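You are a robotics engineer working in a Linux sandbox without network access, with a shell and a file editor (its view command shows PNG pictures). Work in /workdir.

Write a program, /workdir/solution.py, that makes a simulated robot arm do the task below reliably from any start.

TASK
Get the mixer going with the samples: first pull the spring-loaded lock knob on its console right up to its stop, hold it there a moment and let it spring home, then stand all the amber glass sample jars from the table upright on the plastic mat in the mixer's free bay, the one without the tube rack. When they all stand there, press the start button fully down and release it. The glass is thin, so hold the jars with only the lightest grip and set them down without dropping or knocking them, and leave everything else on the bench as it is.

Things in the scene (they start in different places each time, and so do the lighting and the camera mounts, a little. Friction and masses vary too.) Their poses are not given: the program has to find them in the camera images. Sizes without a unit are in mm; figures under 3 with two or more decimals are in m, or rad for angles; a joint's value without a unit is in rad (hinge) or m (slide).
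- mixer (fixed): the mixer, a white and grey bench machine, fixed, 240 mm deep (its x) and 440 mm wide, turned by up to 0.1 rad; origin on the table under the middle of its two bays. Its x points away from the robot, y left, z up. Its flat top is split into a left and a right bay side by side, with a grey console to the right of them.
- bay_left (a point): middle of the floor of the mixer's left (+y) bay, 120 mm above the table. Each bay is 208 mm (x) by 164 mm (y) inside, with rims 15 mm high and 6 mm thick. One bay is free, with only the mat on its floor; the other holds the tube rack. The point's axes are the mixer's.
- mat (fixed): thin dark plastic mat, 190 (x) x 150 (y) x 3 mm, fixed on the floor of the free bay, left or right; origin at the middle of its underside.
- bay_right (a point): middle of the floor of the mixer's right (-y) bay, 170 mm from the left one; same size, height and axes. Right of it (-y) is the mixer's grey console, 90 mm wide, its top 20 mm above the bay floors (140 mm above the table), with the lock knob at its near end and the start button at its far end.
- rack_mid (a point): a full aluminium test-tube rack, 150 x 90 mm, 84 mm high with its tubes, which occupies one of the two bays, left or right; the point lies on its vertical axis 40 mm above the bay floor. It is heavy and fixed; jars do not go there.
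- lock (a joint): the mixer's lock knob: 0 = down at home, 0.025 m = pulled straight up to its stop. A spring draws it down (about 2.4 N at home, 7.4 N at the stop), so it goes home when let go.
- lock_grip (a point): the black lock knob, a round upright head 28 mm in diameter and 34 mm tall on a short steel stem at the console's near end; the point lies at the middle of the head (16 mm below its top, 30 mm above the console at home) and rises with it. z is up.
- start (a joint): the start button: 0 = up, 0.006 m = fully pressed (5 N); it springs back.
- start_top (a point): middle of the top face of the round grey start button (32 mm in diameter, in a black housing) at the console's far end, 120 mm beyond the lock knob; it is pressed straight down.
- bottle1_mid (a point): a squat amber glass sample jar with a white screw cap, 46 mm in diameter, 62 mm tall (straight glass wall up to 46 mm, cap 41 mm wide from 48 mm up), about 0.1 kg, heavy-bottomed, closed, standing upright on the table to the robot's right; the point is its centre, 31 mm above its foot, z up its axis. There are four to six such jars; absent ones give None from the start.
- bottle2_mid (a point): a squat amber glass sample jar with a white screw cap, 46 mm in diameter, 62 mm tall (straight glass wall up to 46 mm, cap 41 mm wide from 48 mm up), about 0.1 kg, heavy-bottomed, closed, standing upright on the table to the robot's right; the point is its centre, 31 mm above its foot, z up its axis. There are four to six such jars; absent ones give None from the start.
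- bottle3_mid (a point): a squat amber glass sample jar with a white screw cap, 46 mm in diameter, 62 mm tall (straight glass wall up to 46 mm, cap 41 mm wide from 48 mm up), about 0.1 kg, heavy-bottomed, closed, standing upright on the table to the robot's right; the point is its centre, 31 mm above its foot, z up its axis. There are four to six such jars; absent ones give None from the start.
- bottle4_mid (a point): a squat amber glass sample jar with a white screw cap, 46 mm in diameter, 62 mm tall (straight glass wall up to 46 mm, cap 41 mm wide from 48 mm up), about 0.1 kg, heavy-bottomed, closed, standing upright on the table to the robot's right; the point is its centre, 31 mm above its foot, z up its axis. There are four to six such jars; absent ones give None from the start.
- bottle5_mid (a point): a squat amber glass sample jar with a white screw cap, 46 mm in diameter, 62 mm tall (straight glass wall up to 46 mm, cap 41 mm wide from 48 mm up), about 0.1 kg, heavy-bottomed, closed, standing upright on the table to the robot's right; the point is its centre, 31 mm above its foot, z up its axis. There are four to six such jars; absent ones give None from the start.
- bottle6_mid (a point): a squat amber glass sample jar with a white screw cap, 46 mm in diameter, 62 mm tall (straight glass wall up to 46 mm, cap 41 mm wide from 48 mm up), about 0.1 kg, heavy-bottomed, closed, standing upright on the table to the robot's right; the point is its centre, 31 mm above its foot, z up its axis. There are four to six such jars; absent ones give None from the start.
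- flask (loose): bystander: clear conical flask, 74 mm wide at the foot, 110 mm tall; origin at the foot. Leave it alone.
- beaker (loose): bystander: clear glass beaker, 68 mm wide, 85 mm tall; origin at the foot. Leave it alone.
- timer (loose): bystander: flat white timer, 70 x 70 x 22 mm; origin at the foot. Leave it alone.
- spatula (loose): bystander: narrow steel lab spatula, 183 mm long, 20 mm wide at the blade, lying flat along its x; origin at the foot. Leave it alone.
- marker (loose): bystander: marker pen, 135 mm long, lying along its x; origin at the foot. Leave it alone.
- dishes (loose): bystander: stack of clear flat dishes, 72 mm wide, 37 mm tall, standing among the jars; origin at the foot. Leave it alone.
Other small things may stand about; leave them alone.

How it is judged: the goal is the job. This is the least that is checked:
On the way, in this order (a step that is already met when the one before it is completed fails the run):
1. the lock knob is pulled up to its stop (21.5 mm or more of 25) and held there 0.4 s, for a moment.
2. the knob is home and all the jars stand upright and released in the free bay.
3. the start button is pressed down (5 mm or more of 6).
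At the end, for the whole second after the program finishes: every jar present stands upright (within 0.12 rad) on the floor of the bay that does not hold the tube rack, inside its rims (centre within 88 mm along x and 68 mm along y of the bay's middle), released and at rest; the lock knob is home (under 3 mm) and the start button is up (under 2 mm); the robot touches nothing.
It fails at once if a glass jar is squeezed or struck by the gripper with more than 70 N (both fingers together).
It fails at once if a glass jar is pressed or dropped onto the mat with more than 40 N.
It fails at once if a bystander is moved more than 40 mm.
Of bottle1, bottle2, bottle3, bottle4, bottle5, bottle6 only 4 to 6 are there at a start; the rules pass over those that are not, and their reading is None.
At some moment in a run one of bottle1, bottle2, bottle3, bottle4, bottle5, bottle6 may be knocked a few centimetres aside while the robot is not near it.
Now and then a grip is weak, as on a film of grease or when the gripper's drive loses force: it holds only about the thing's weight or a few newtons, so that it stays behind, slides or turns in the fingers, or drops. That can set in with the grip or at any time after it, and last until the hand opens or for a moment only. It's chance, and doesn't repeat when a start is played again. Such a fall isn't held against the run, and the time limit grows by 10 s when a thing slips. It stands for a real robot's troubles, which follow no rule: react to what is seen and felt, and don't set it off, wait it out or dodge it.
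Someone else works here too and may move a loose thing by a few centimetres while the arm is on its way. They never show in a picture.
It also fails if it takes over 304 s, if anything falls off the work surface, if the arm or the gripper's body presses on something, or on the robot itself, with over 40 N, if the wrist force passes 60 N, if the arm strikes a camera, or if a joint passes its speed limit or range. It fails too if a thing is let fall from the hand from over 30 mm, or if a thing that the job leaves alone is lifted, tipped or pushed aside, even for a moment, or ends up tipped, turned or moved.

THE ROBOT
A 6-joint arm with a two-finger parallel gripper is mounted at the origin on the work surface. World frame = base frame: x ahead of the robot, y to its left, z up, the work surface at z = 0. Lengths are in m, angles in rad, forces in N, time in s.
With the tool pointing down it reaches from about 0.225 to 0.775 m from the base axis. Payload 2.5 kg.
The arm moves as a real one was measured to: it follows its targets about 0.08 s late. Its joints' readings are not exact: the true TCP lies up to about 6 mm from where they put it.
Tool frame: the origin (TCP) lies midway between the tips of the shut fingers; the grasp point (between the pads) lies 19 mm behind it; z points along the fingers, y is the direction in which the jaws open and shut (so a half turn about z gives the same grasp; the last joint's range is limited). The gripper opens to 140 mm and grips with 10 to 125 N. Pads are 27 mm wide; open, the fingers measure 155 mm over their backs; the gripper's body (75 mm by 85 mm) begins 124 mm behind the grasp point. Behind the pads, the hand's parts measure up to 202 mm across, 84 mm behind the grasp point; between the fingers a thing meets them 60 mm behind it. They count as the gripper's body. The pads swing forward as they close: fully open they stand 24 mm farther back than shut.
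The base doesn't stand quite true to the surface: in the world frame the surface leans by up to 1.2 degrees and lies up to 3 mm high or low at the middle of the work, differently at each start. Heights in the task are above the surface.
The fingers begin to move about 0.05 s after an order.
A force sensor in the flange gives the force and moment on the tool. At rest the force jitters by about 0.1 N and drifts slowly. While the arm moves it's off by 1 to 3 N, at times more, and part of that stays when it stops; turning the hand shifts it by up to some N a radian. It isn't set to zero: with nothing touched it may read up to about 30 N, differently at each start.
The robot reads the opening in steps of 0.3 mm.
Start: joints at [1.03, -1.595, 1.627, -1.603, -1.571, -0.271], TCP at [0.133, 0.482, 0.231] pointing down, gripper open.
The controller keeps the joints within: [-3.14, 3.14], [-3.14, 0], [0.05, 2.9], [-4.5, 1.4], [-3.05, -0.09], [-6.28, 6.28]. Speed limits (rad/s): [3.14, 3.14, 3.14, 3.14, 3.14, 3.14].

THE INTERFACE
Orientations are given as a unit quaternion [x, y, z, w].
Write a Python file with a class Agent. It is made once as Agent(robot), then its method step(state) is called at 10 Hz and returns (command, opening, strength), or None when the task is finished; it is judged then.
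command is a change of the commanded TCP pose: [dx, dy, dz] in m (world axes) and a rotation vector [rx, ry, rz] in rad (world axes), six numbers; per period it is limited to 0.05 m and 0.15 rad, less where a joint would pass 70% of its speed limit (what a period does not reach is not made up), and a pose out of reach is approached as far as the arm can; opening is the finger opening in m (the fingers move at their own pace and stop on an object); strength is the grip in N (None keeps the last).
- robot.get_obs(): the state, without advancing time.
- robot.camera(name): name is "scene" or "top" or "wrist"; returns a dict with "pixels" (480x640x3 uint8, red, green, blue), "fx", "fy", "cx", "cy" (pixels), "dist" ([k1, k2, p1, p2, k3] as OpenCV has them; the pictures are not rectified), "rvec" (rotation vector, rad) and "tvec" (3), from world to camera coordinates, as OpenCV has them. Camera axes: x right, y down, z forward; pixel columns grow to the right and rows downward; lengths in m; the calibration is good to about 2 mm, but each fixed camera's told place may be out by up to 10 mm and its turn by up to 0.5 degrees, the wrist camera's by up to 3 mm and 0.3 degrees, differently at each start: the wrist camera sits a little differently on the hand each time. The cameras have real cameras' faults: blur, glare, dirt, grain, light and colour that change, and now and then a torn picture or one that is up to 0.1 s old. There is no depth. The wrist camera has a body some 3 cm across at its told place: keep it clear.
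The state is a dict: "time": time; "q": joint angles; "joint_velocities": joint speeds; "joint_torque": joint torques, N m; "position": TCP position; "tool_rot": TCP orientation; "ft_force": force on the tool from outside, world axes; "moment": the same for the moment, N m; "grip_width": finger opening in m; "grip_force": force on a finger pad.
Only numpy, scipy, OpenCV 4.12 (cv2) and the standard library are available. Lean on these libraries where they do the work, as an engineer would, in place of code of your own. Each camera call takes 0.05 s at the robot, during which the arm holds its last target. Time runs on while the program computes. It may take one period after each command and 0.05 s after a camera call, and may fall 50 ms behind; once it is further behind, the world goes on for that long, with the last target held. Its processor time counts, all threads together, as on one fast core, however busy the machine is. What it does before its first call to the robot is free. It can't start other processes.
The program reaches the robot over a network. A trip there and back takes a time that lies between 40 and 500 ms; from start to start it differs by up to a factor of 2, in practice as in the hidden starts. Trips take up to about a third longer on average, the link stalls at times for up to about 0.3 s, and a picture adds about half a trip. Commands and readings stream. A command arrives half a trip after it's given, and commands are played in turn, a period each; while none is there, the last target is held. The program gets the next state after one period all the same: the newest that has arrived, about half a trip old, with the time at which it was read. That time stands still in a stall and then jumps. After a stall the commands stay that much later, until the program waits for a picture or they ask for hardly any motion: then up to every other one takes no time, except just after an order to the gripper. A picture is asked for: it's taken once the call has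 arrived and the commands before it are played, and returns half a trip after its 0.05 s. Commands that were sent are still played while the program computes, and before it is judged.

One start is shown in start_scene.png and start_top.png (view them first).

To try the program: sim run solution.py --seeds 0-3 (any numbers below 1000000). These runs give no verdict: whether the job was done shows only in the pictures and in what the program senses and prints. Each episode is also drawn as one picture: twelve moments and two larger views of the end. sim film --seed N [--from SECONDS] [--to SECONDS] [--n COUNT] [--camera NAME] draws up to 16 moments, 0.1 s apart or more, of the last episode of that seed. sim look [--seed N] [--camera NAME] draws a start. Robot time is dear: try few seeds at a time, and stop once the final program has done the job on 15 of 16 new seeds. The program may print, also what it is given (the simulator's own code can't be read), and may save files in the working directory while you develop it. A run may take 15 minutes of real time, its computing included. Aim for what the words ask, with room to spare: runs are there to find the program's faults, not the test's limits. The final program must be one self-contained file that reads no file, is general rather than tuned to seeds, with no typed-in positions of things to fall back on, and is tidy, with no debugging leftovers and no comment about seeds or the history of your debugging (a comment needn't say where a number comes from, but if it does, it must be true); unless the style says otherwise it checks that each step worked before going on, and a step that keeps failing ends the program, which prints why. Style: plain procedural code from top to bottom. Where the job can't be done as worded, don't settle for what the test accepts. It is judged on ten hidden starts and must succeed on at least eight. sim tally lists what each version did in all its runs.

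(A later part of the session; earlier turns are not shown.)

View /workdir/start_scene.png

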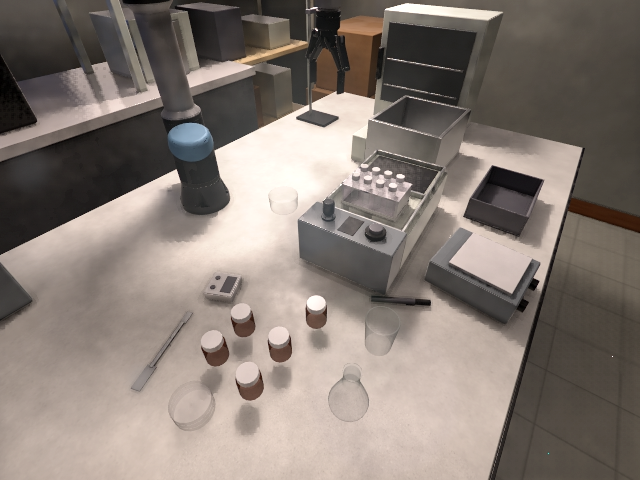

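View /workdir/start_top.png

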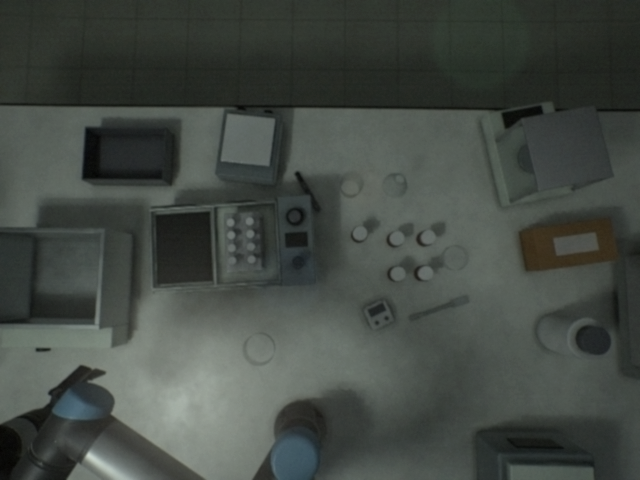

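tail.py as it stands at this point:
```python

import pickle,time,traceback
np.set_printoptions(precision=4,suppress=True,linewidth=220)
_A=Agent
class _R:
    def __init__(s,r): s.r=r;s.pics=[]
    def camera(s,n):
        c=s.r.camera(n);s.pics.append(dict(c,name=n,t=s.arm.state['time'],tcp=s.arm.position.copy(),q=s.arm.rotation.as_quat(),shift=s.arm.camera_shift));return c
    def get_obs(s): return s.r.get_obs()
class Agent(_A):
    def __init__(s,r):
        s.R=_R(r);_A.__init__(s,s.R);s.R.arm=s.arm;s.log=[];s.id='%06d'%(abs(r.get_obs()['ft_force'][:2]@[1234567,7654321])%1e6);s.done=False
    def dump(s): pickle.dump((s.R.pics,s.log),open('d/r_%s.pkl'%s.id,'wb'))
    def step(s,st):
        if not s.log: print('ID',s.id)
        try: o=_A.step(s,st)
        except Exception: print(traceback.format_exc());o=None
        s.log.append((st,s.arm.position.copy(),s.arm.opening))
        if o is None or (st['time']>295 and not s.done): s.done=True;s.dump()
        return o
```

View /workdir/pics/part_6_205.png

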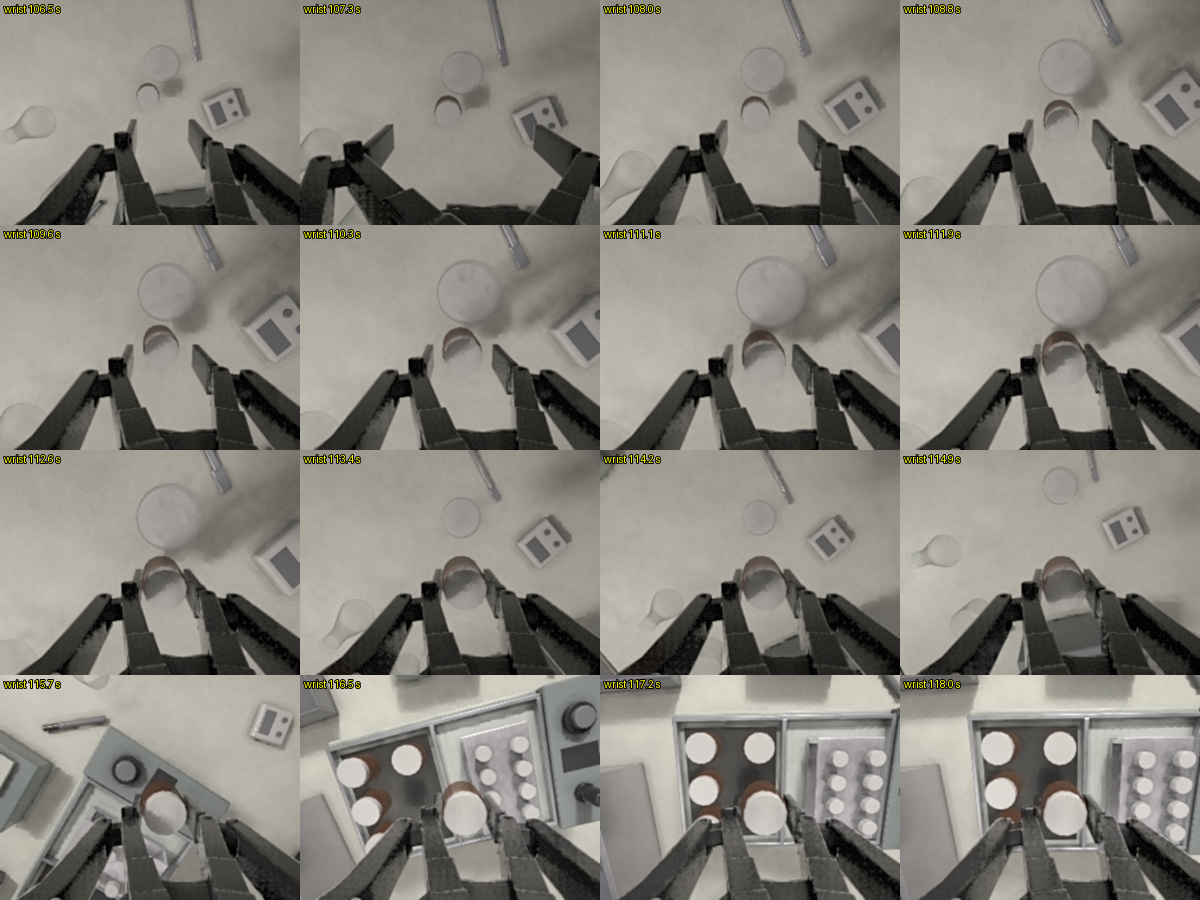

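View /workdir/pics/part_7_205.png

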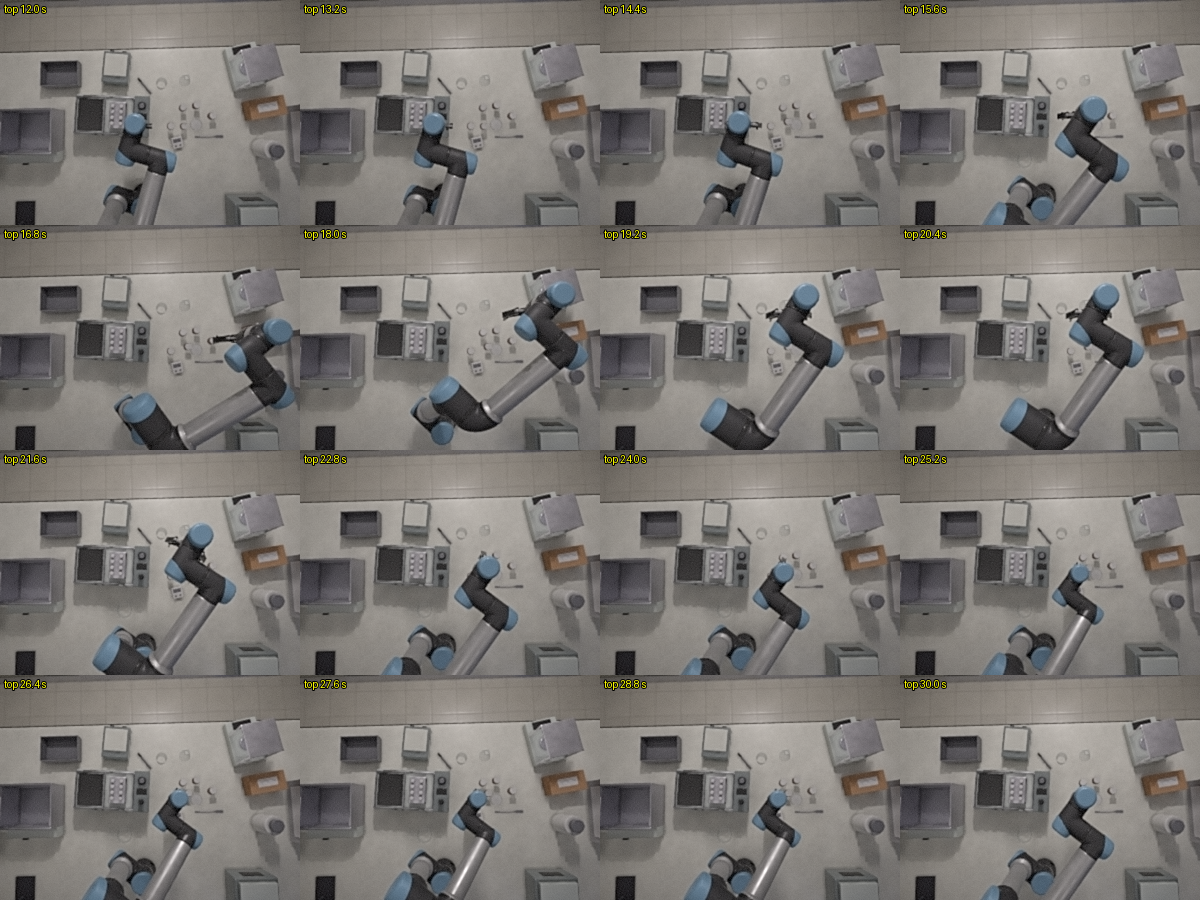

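```bash
cd /workdir && sim film --help; for s in 204 205 206 207; do sim film --seed $s --from 0 --to 0.2 --n 1 --camera top; done; python3 -c "
import cv2,glob
for f in sorted(glob.glob('pics/part_*_20[4-7].png')): print(f,cv2.imread(f).shape)"
```

```text
usage: sim film [-h] [--seed SEED] [--from START] [--to STOP] [--n N]
                [--camera CAMERA]

options:
  -h, --help       show this help message and exit
  --seed SEED
  --from START
  --to STOP
  --n N
  --camera CAMERA
picture: /workdir/pics/part_8_204.png
picture: /workdir/pics/part_9_205.png
picture: /workdir/pics/part_10_206.png
picture: /workdir/pics/part_11_207.png
pics/part_10_206.png (450, 1200, 3)
pics/part_11_207.png (450, 1200, 3)
pics/part_6_205.png (900, 1200, 3)
pics/part_7_205.png (900, 1200, 3)
pics/part_8_204.png (450, 1200, 3)
pics/part_9_205.png (450, 1200, 3)
```

```bash
cd /workdir && sim film --seed 204 --from 180 --to 180.2 --n 1 --camera top; sim film --seed 205 --from 135 --to 135.2 --n 1 --camera top; sim film --seed 206 --from 182 --to 182.2 --n 1 --camera top; sim film --seed 207 --from 190 --to 190.2 --n 1 --camera top; python3 -c "
import cv2,numpy as np
rows=[]
for k,s in enumerate((204,205,206,207)):
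    a=cv2.imread(f'pics/part_{8+k}_{s}.png')[:,:600].astype('f4');b=cv2.imread(f'pics/part_{12+k}_{s}.png')[:,:600].astype('f4')
    w=np.s_[130:330,240:460]
    a,b=a[w],b[w]
    d=(a.mean(2)/a.mean()-b.mean(2)/b.mean());d=d-cv2.GaussianBlur(d,(0,0),8)
    d=np.dstack([np.clip(128+d*500,0,255)]*3)
    rows.append(cv2.resize(np.hstack([a,b,d]),None,fx=2,fy=2))
cv2.imwrite('a.png',np.vstack(rows))"
```

View /workdir/a.png

```text
picture: /workdir/pics/part_12_204.png
picture: /workdir/pics/part_13_205.png
picture: /workdir/pics/part_14_206.png
picture: /workdir/pics/part_15_207.png
[ WARN:0@0.216] global loadsave.cpp:1063 imwrite_ Unsupported depth image for selected encoder is fallbacked to CV_8U.
```

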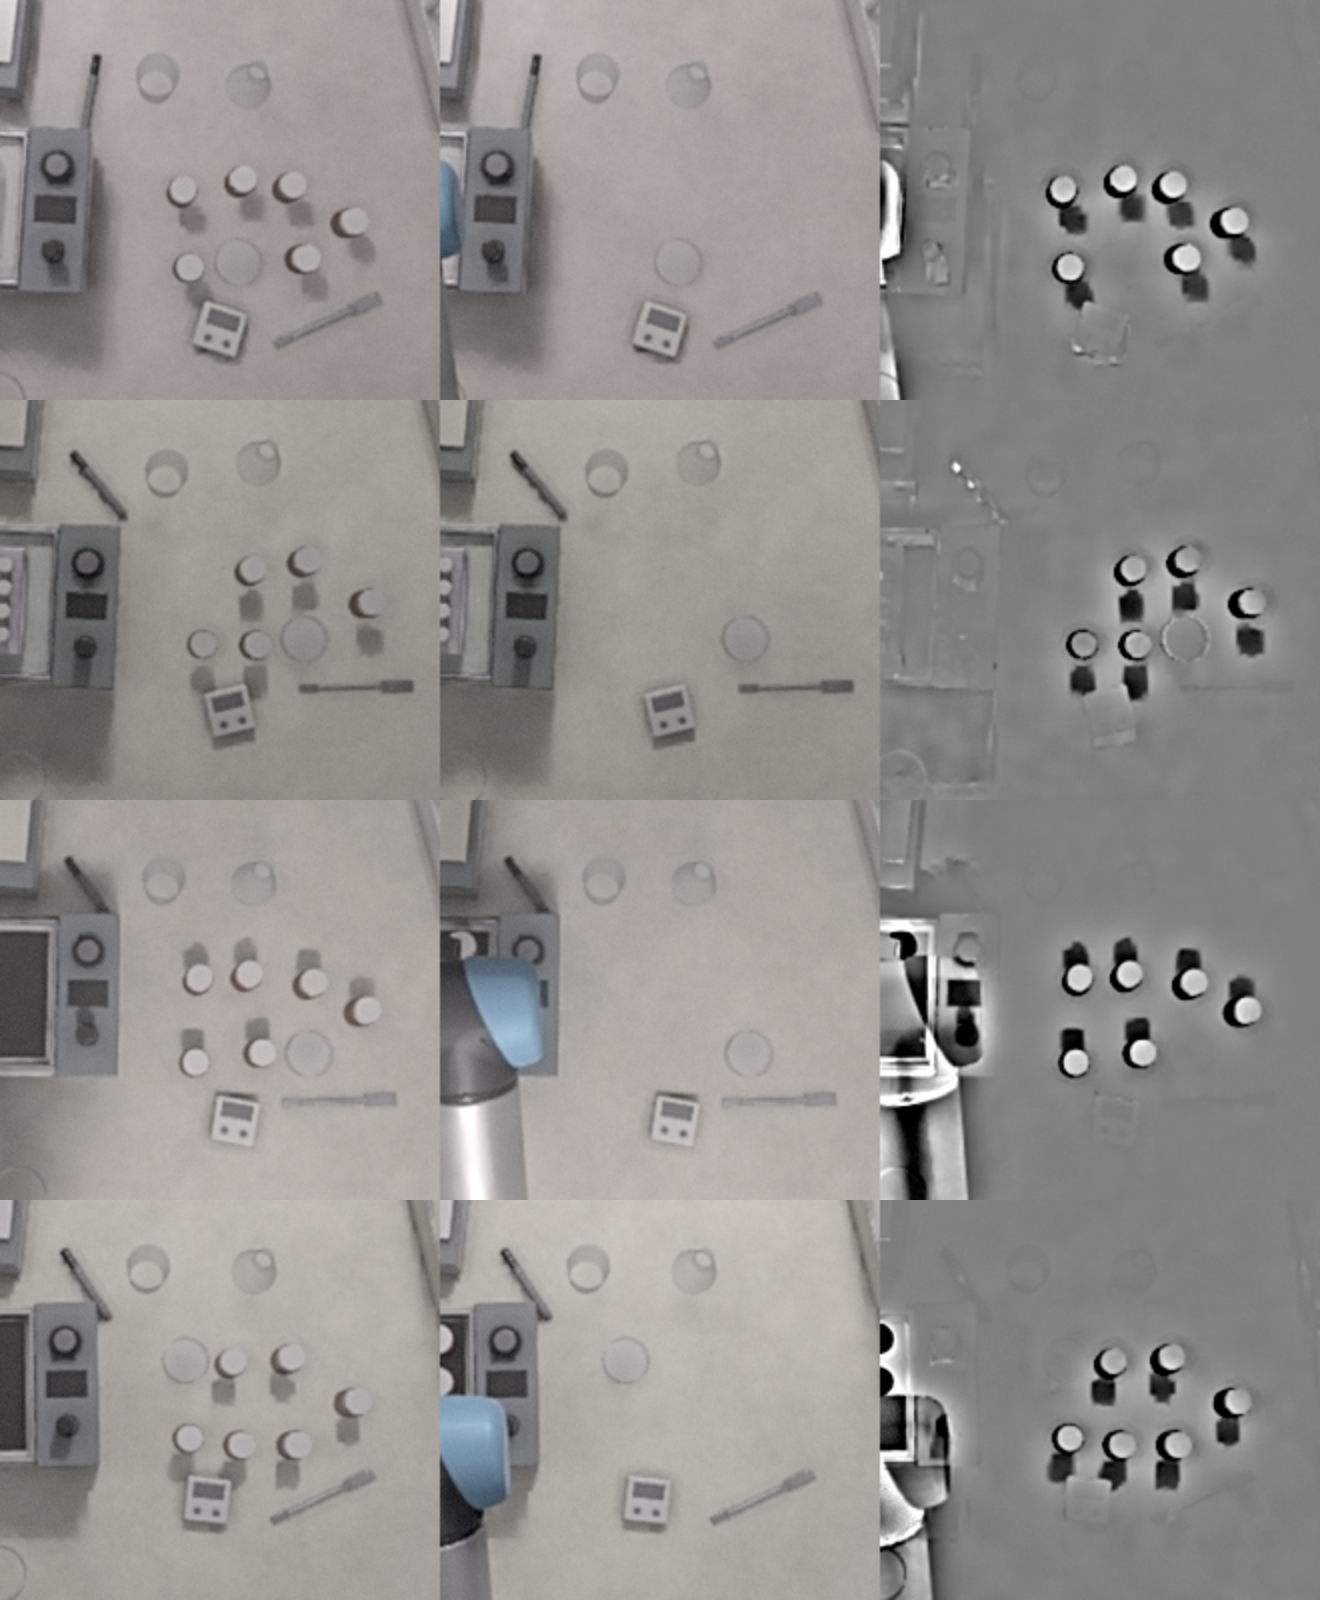

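```bash
cd /workdir && for t in 12 14.4 22.6 24.2 36 55 78 102 122; do sim film --seed 205 --from $t --to $(python3 -c "print($t+.2)") --n 1 --camera top; done | awk '{print $2}' > l.txt; python3 -c "
import cv2,numpy as np
w=np.s_[200:290,330:440]
a=cv2.imread('pics/part_9_205.png')[:,:600].astype('f4')[w]
cols=[]
for f in open('l.txt').read().split():
    b=cv2.imread(f)[:,:600].astype('f4')[w]
    d=(a.mean(2)/np.median(a)-b.mean(2)/np.median(b));d=d-cv2.GaussianBlur(d,(0,0),8)
    d=np.dstack([np.clip(128+d*700,0,255)]*3)
    cols.append(cv2.resize(np.vstack([b,d]),None,fx=2.5,fy=2.5))
cols.append(cols[0]*0)
cv2.imwrite('a.png',np.vstack([np.hstack(cols[:5]),np.hstack(cols[5:])]).astype('u1'))"
```

View /workdir/a.png

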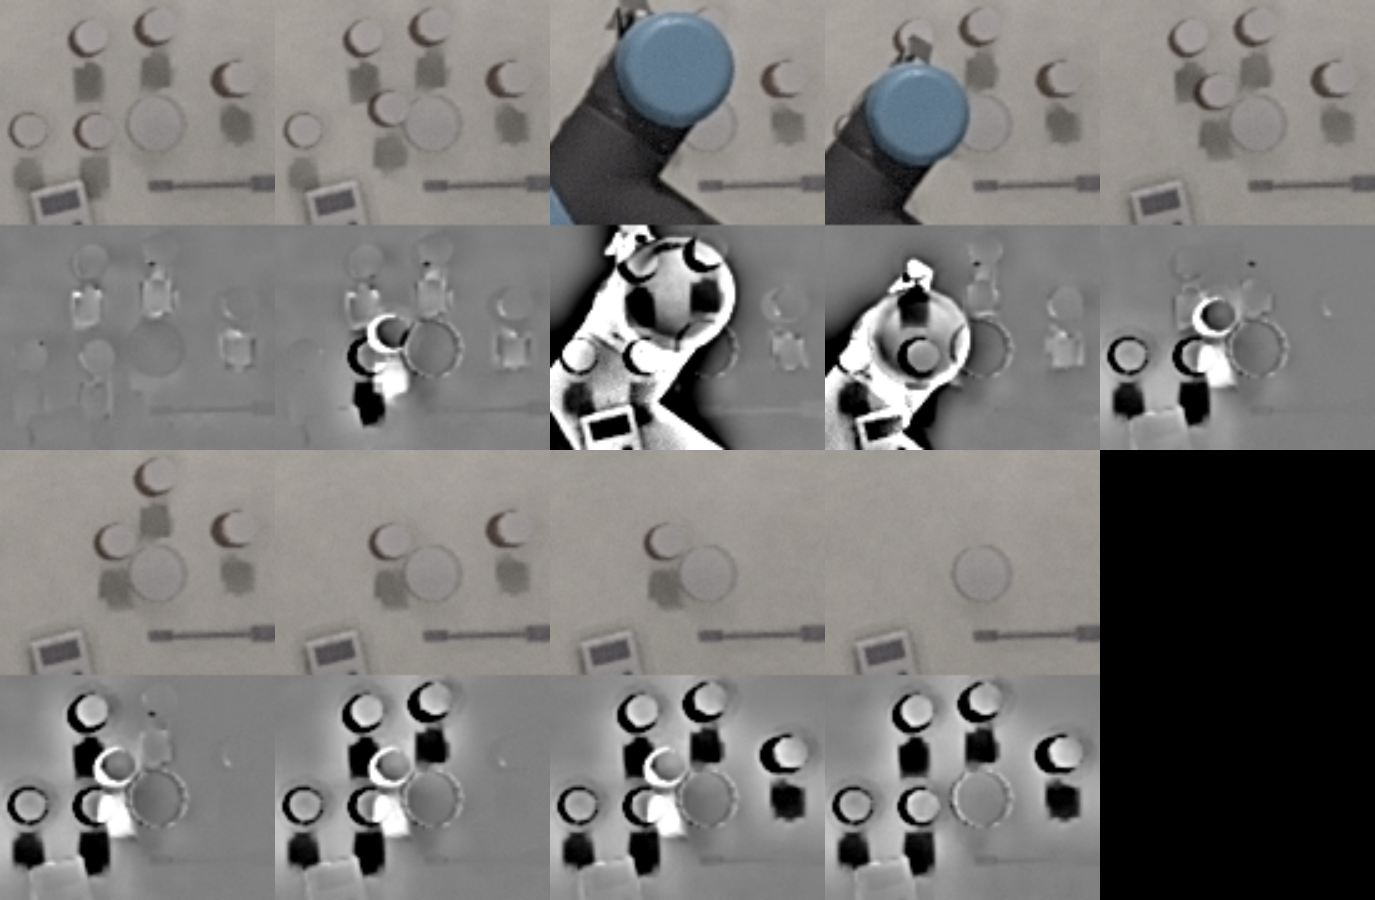

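```bash
cd /workdir && sim run solution.py --seeds 208-211; sim tally | tail -1
```

```text
seed 208: ran (125.86 s, 2.85 s of it while the program computed)
  peaks (forces smoothed over 0.04 s; joint_speed as a share of its limit): {'wrist_N': 28.3, 'joint_speed': 0.39}; upsets: ['bottle2 knocked at 31.3 s']
  printed:
    Done: lock pulled, 4 jars on the mat, start pressed.
seed 209: ran (171.97 s, 3.93 s of it while the program computed)
  peaks (forces smoothed over 0.04 s; joint_speed as a share of its limit): {'wrist_N': 21.84, 'joint_speed': 0.39}
  printed:
    A jar slipped out of the fingers.
    Done: lock pulled, 6 jars on the mat, start pressed.
seed 210: ran (141.25 s, 2.78 s of it while the program computed)
  peaks (forces smoothed over 0.04 s; joint_speed as a share of its limit): {'wrist_N': 20.07, 'joint_speed': 0.43}; upsets: ['bottle3 was moved 23 mm at 42.2 s', 'bottle4 knocked at 57.7 s']
  printed:
    Done: lock pulled, 4 jars on the mat, start pressed.
seed 211: ran (133.4 s, 2.55 s of it while the program computed)
  peaks (forces smoothed over 0.04 s; joint_speed as a share of its limit): {'wrist_N': 26.25, 'joint_speed': 0.39}; upsets: ['bottle6 knocked at 28.6 s', 'bottle1 was moved 22 mm at 43.1 s']
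  printed:
    Done: lock pulled, 5 jars on the mat, start pressed.
seed 208 drawn, picture: /workdir/pics/film_42_208.png
seed 209 drawn, picture: /workdir/pics/film_42_209.png
seed 210 drawn, picture: /workdir/pics/film_42_210.png
seed 211 drawn, picture: /workdir/pics/film_42_211.png
4 run
version 15, solution.py as it stands: 8 runs, on seeds 204-211; peak wrist force 28 N, highest fall 1 mm, largest shift of a thing to be left alone 2 mm
```

```bash
cd /workdir && cat > ends.py <<'E'
import cv2,numpy as np,sys
rows=[]
for f in sys.argv[1:]:
    a=cv2.imread(f)
    rows.append(np.hstack([np.vstack([a[:225,:300],a[450:675,900:]]),a[675:]]))
cv2.imwrite('a.png',np.vstack(rows))
E
python3 ends.py pics/film_42_2{08,09,10,11}.png
```

View /workdir/a.png

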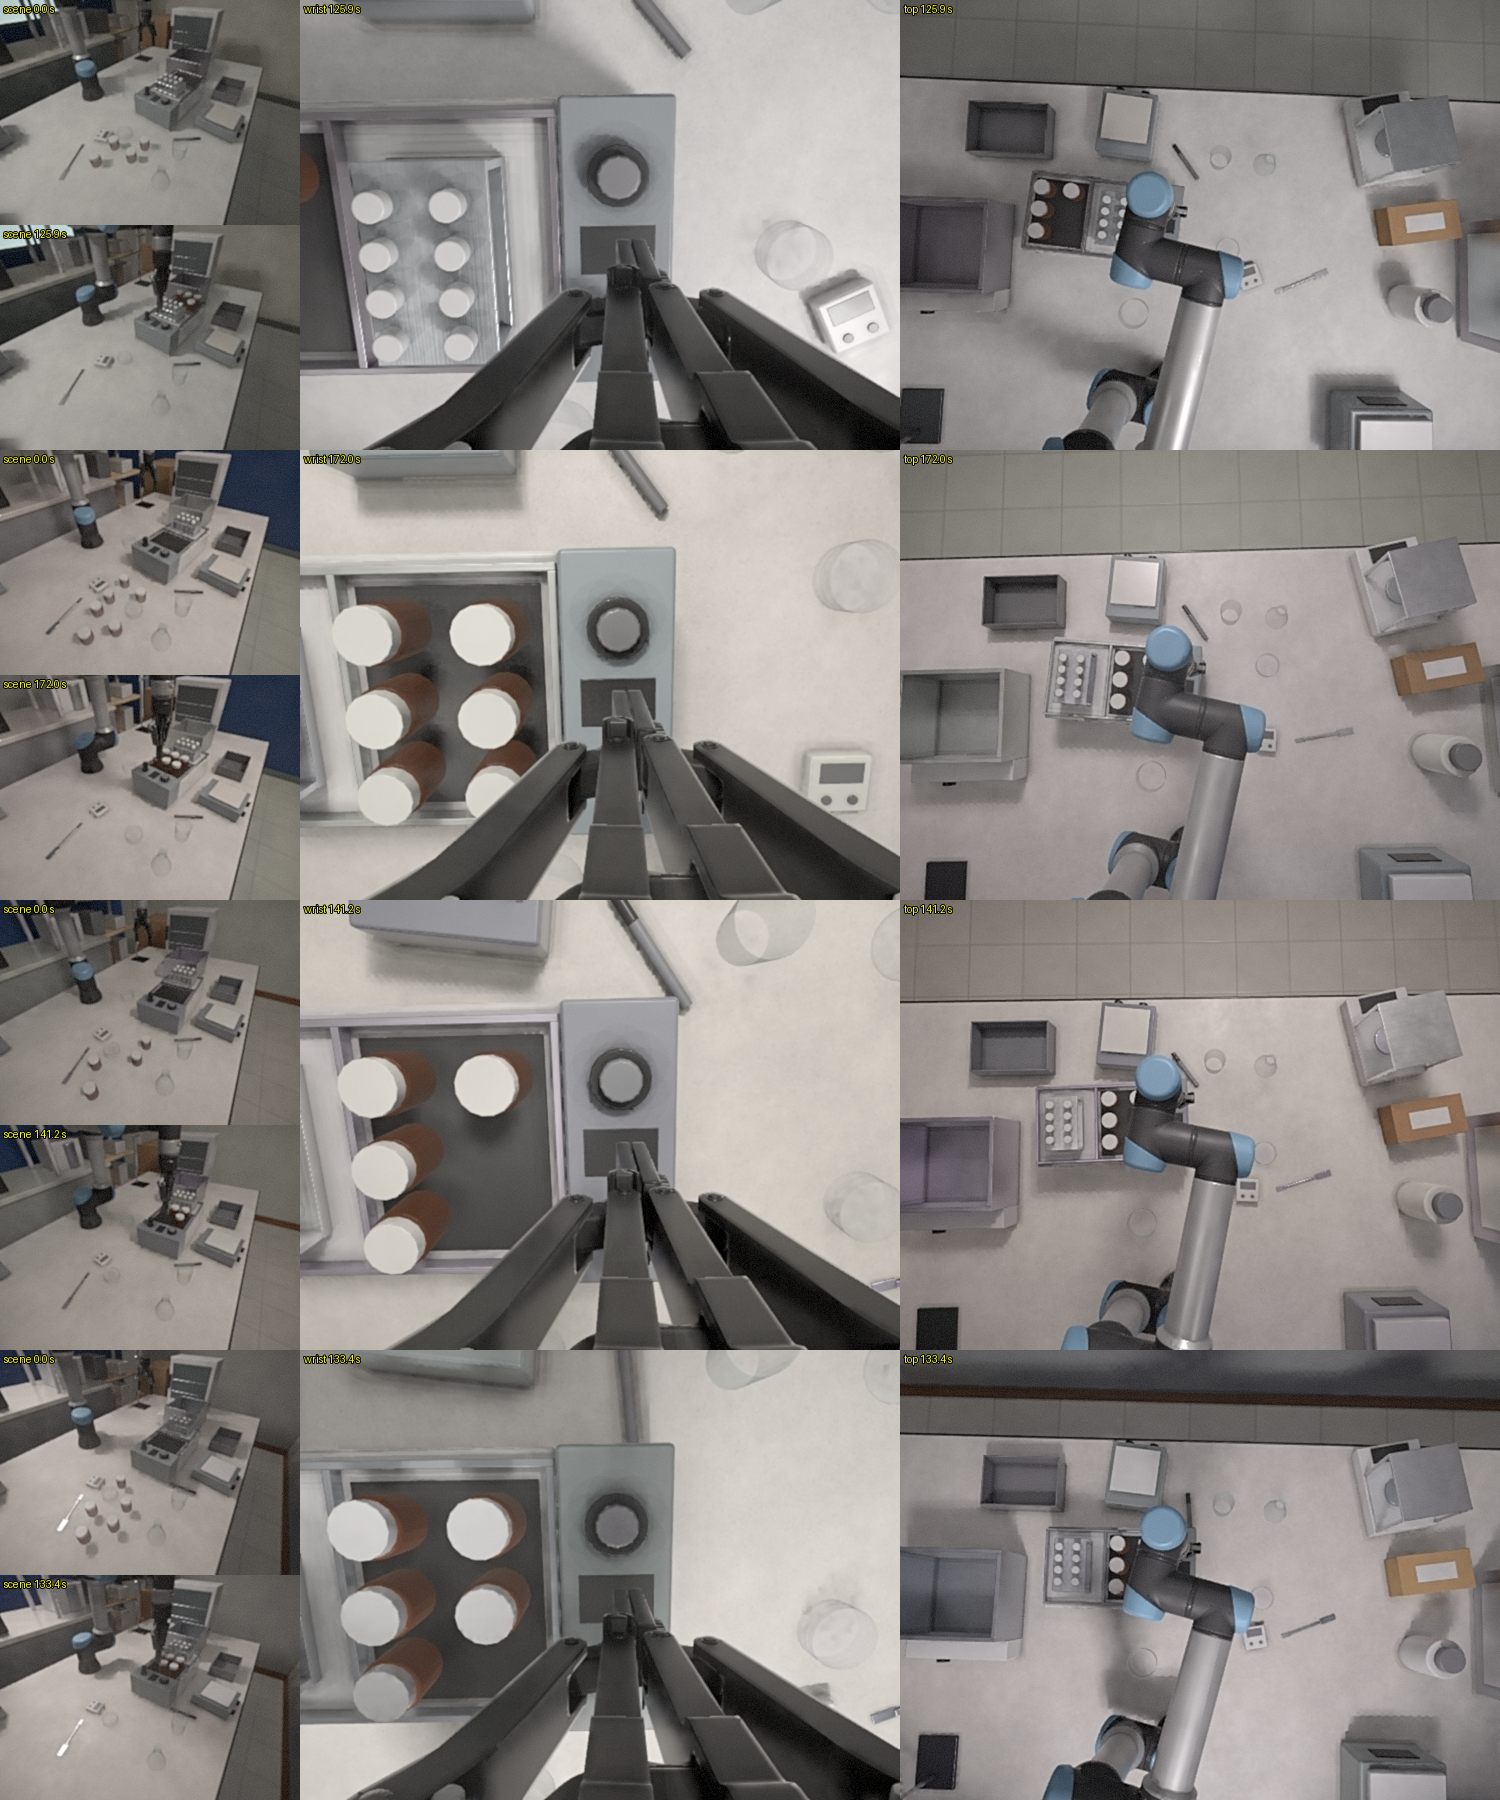

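```bash
cd /workdir && sim run solution.py --seeds 212-215 | tee o.txt; sim tally | tail -1; python3 ends.py $(grep -o '/workdir/pics/[a-z_0-9]*.png' o.txt)
```

View /workdir/a.png

```text
seed 212: ran (187.12 s, 4.31 s of it while the program computed)
  peaks (forces smoothed over 0.04 s; joint_speed as a share of its limit): {'wrist_N': 18.96, 'joint_speed': 0.42}
  printed:
    A jar slipped out of the fingers.
    A jar slipped out of the fingers.
    Done: lock pulled, 5 jars on the mat, start pressed.
seed 213: ran (126.83 s, 2.06 s of it while the program computed)
  peaks (forces smoothed over 0.04 s; joint_speed as a share of its limit): {'wrist_N': 20.04, 'joint_speed': 0.41}
  printed:
    Done: lock pulled, 4 jars on the mat, start pressed.
seed 214: ran (269.07 s, 19.32 s of it while the program computed)
  peaks (forces smoothed over 0.04 s; joint_speed as a share of its limit): {'wrist_N': 18.58, 'joint_speed': 0.36}; upsets: ['bottle5 knocked at 21.9 s', 'bottle1 was moved 24 mm at 24.0 s']
  printed:
    Stopped: the jars could not all be stood on the mat.
seed 215: ran (147.61 s, 3.5 s of it while the program computed)
  peaks (forces smoothed over 0.04 s; joint_speed as a share of its limit): {'wrist_N': 19.48, 'joint_speed': 0.41}; upsets: ['bottle1 was moved 25 mm at 23.7 s', 'bottle1 knocked at 55.4 s']
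  printed:
    Done: lock pulled, 5 jars on the mat, start pressed.
seed 212 drawn, picture: /workdir/pics/film_46_212.png
seed 213 drawn, picture: /workdir/pics/film_46_213.png
seed 214 drawn, picture: /workdir/pics/film_46_214.png
seed 215 drawn, picture: /workdir/pics/film_46_215.png
4 run
version 15, solution.py as it stands: 12 runs, on seeds 204-215; peak wrist force 28 N, highest fall 4 mm, largest shift of a thing to be left alone 2 mm
```

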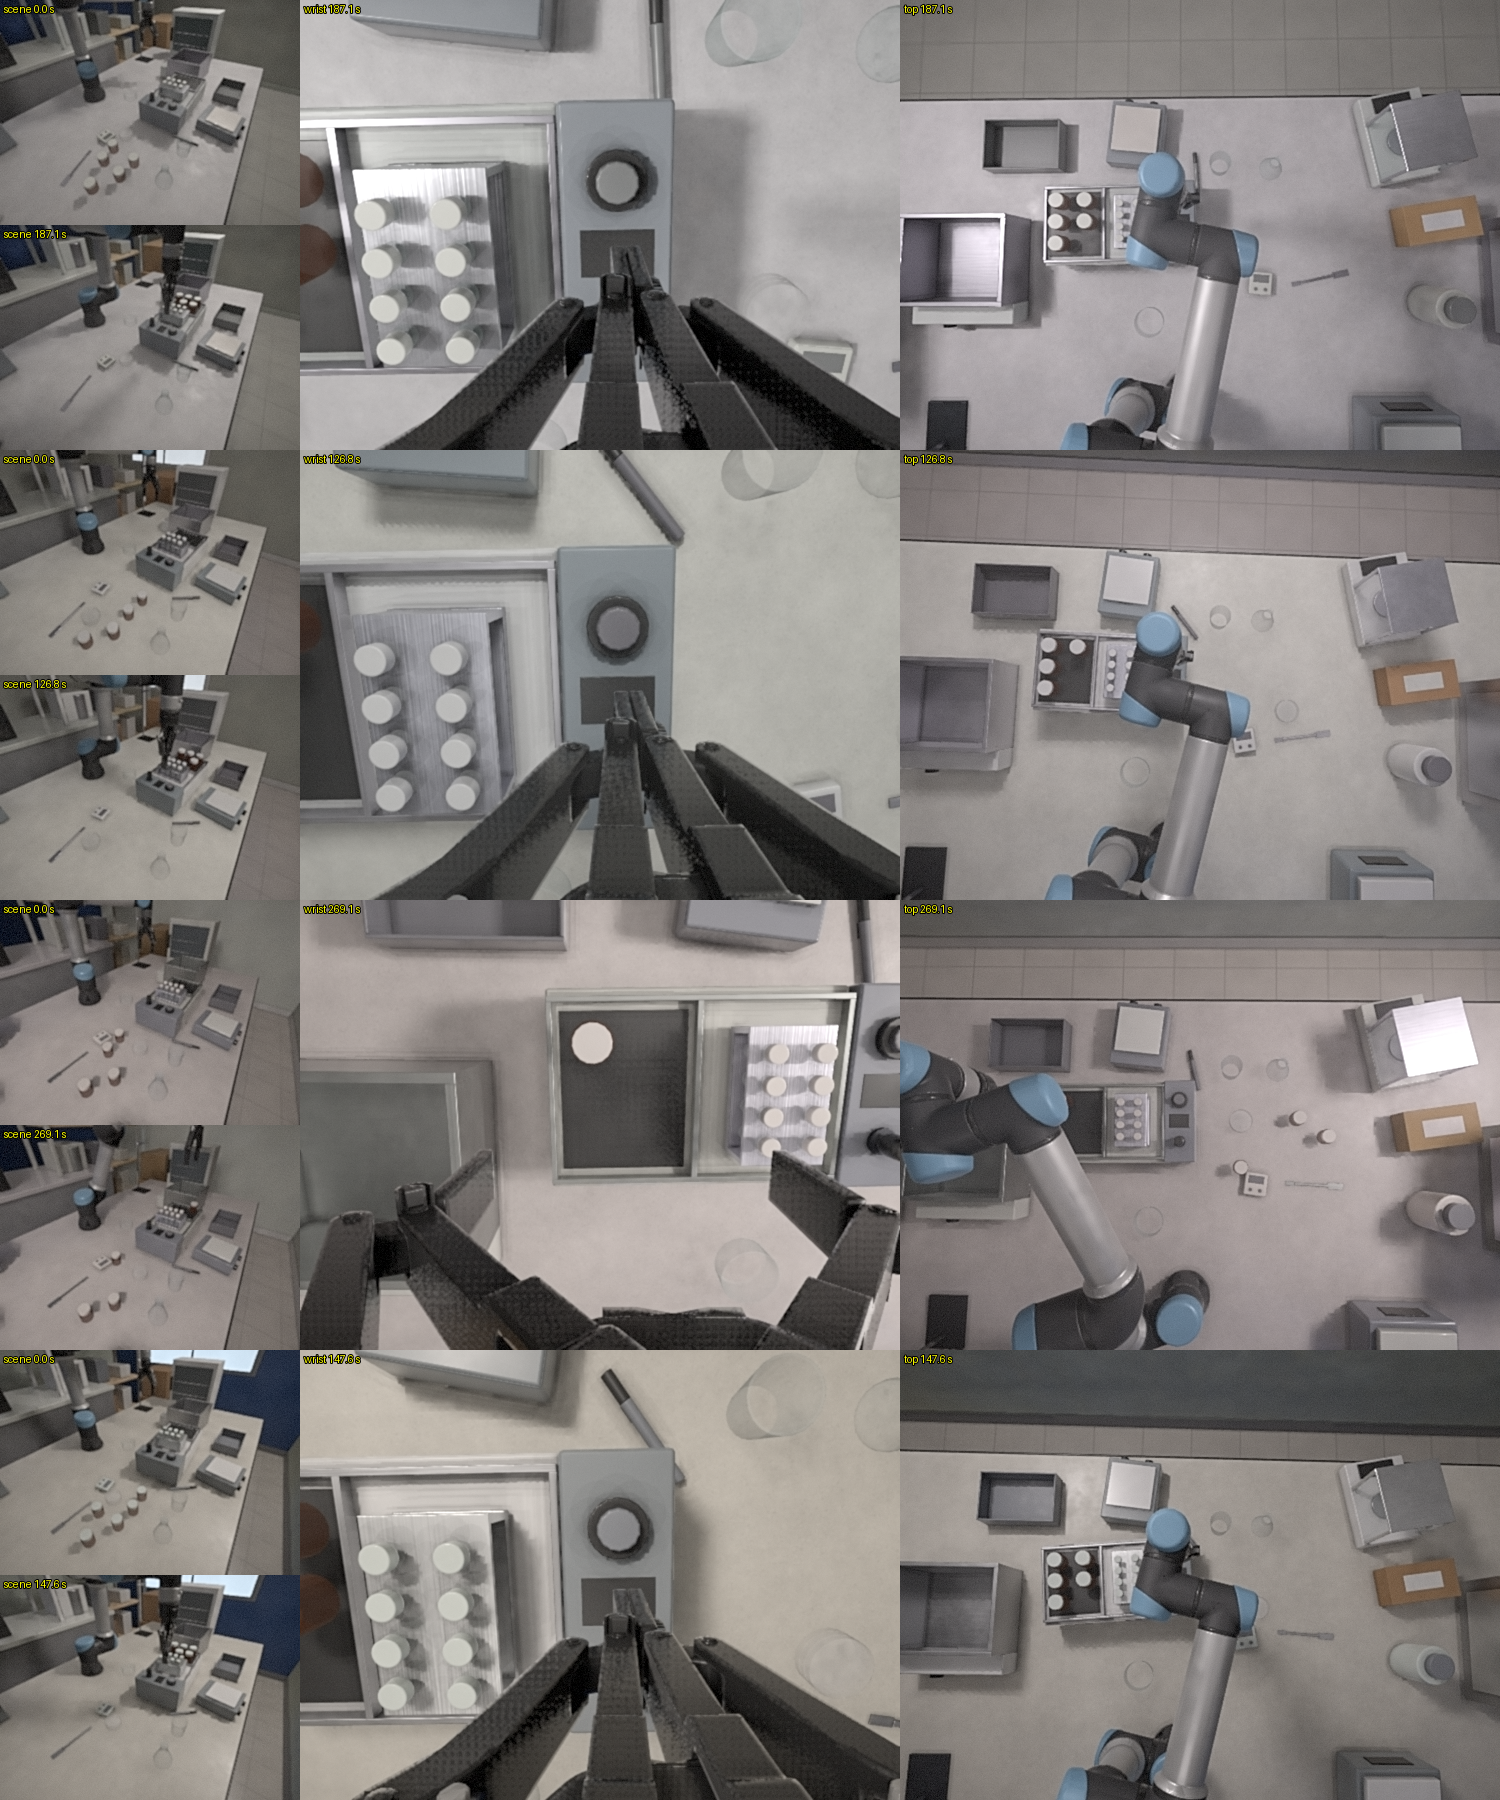

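```bash
cd /workdir && cat dbg.py tail.py > dev.py && sed -i 's/^        s.log.append/        if st["time"]>78: o=None\n        s.log.append/' dev.py && sim run dev.py --seeds 214 | cut -c1-260; cat sh.py
```

View /workdir/pics/film_46_214.png

```text
seed 214: ran (79.38 s, 3.54 s of it while the program computed)
  peaks (forces smoothed over 0.04 s; joint_speed as a share of its limit): {'wrist_N': 18.59, 'joint_speed': 0.38}; upsets: ['bottle5 knocked at 21.9 s', 'bottle1 was moved 24 mm at 25.7 s']
  printed:
    ID 622947
    DBG tips [40 40] [ 0.0016  0.001  -0.0014]
    DBG mixer 0.7736116027832032 [ 0.5287  0.2393  0.0031  0.0111 -0.0089  0.0264  0.0129  0.0079 -0.0126] [138  93  80]
    DBG knob True 0.025753109415539238 -17.656042951759463
    DBG unmoved 0.9997653365135193 (10, 10)
    DBG scene [(0.87, [0.431, -0.177]), (0.85, [0.448, -0.271]), (0.83, [0.56, -0.35])]
    DBG wrist [([0.448, -0.268], [0.92, 0.86, 0.9, 0.91]), ([0.564, -0.348], [0.9, 0.84, 0.89]), ([0.425, -0.176], [0.77, 0.87, 0.84]), ([0.506, -0.438], [0.76, 0.78, 0.86]), ([0.346, -0.335], [0.73, 0.7]), ([0.353, -0.477], [0.65, 0.69])]
    DBG heights [[0.5287, 0.2393, 0.0031], [0.4443, -0.2698, -0.0032], [0.5629, -0.348, 0.0047], [0.4257, -0.1738, -0.0051], [0.503, -0.4391, -0.006], [0.3336, -0.335, -0.033]]
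    DBG bystanders [(0.61, [0.551, -0.172]), (0.59, [0.719, -0.284]), (0.57, [0.359, -0.218]), (0.44, [0.718, -0.131]), (0.33, [0.538, -0.611]), (0.31, [0.438, -0.011]), (0.31, [0.242, -0.606])]
    DBG around [(0.74, [-21.0, 9.0, 0.0])]
    DBG hover 27.9 0.74 [-0.9  0.7  0. ] [0. 0. 1.] [ 0.014 -2.225]
    DBG mat []
    DBG placed 42.4 True 1.6 0.045314 6.1
    DBG around [(0.78, [10.0, -18.0, -0.0])]
    DBG hover 48.5 0.84 [-0.6  0.6  0. ] [0. 0. 1.] [ 0.04  -1.571]
    DBG mat [(0.98, [60.0, 37.0])]
    DBG placed 63.4 True 1.5 0.045314 6.8
    DBG around []
    DBG hover 69.6 0.32 [-8.2  5.4  0. ] [0. 0. 1.] [ 0.058 -1.571]
    DBG hover 70.4 0.39 [-3.8 26.4  0. ] [0. 0. 1.] [ 0.037 -1.571]
    DBG hover 71.2 0.34 [ 20.6 -27.4   0. ] [0. 0. 1.] [ 0.091 -1.571]
    DBG hover 72.0 0.39 [ -8.1 -25.7   0. ] [0. 0. 1.] [ 0.089 -1.571]
    DBG around []
    DBG hover 74.9 0.32 [-8.2  4.8  0. ] [0. 0. 1.] [ 0.059 -1.571]
    DBG hover 75.7 0.39 [-3.8 26.4  0. ] [0. 0. 1.] [ 0.037 -1.571]
    DBG hover 76.6 0.34 [ 20.6 -28.5   0. ] [0. 0. 1.] [ 0.092 -1.571]
    DBG hover 77.5 0.39 [ -8.1 -26.9   0. ] [0. 0. 1.] [ 0.091 -1.571]
seed 214 drawn, picture: /workdir/pics/film_47_214.png
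1 run
from off import *
P,L=run(sys.argv[1]);a,b=map(float,sys.argv[2:4])
ims=[]
for p in P:
    if a<=p['t']<=b and (len(sys.argv)<5 or p['name'] in sys.argv[4]):
        im=p['pixels'][...,::-1];im=np.clip(im*(210/np.percentile(im,95)),0,255).astype('u1').copy();cv2.putText(im,'%.1f'%p['t'],(5,20),0,.7,(0,255,255),2);ims.append(im)
ims=ims[:16];c=3 if len(ims)<10 else 4
while len(ims)%c: ims.append(ims[0]*0)
cv2.imwrite('a.png',np.vstack([np.hstack(ims[i:i+c]) for i in range(0,len(ims),c)]))
```

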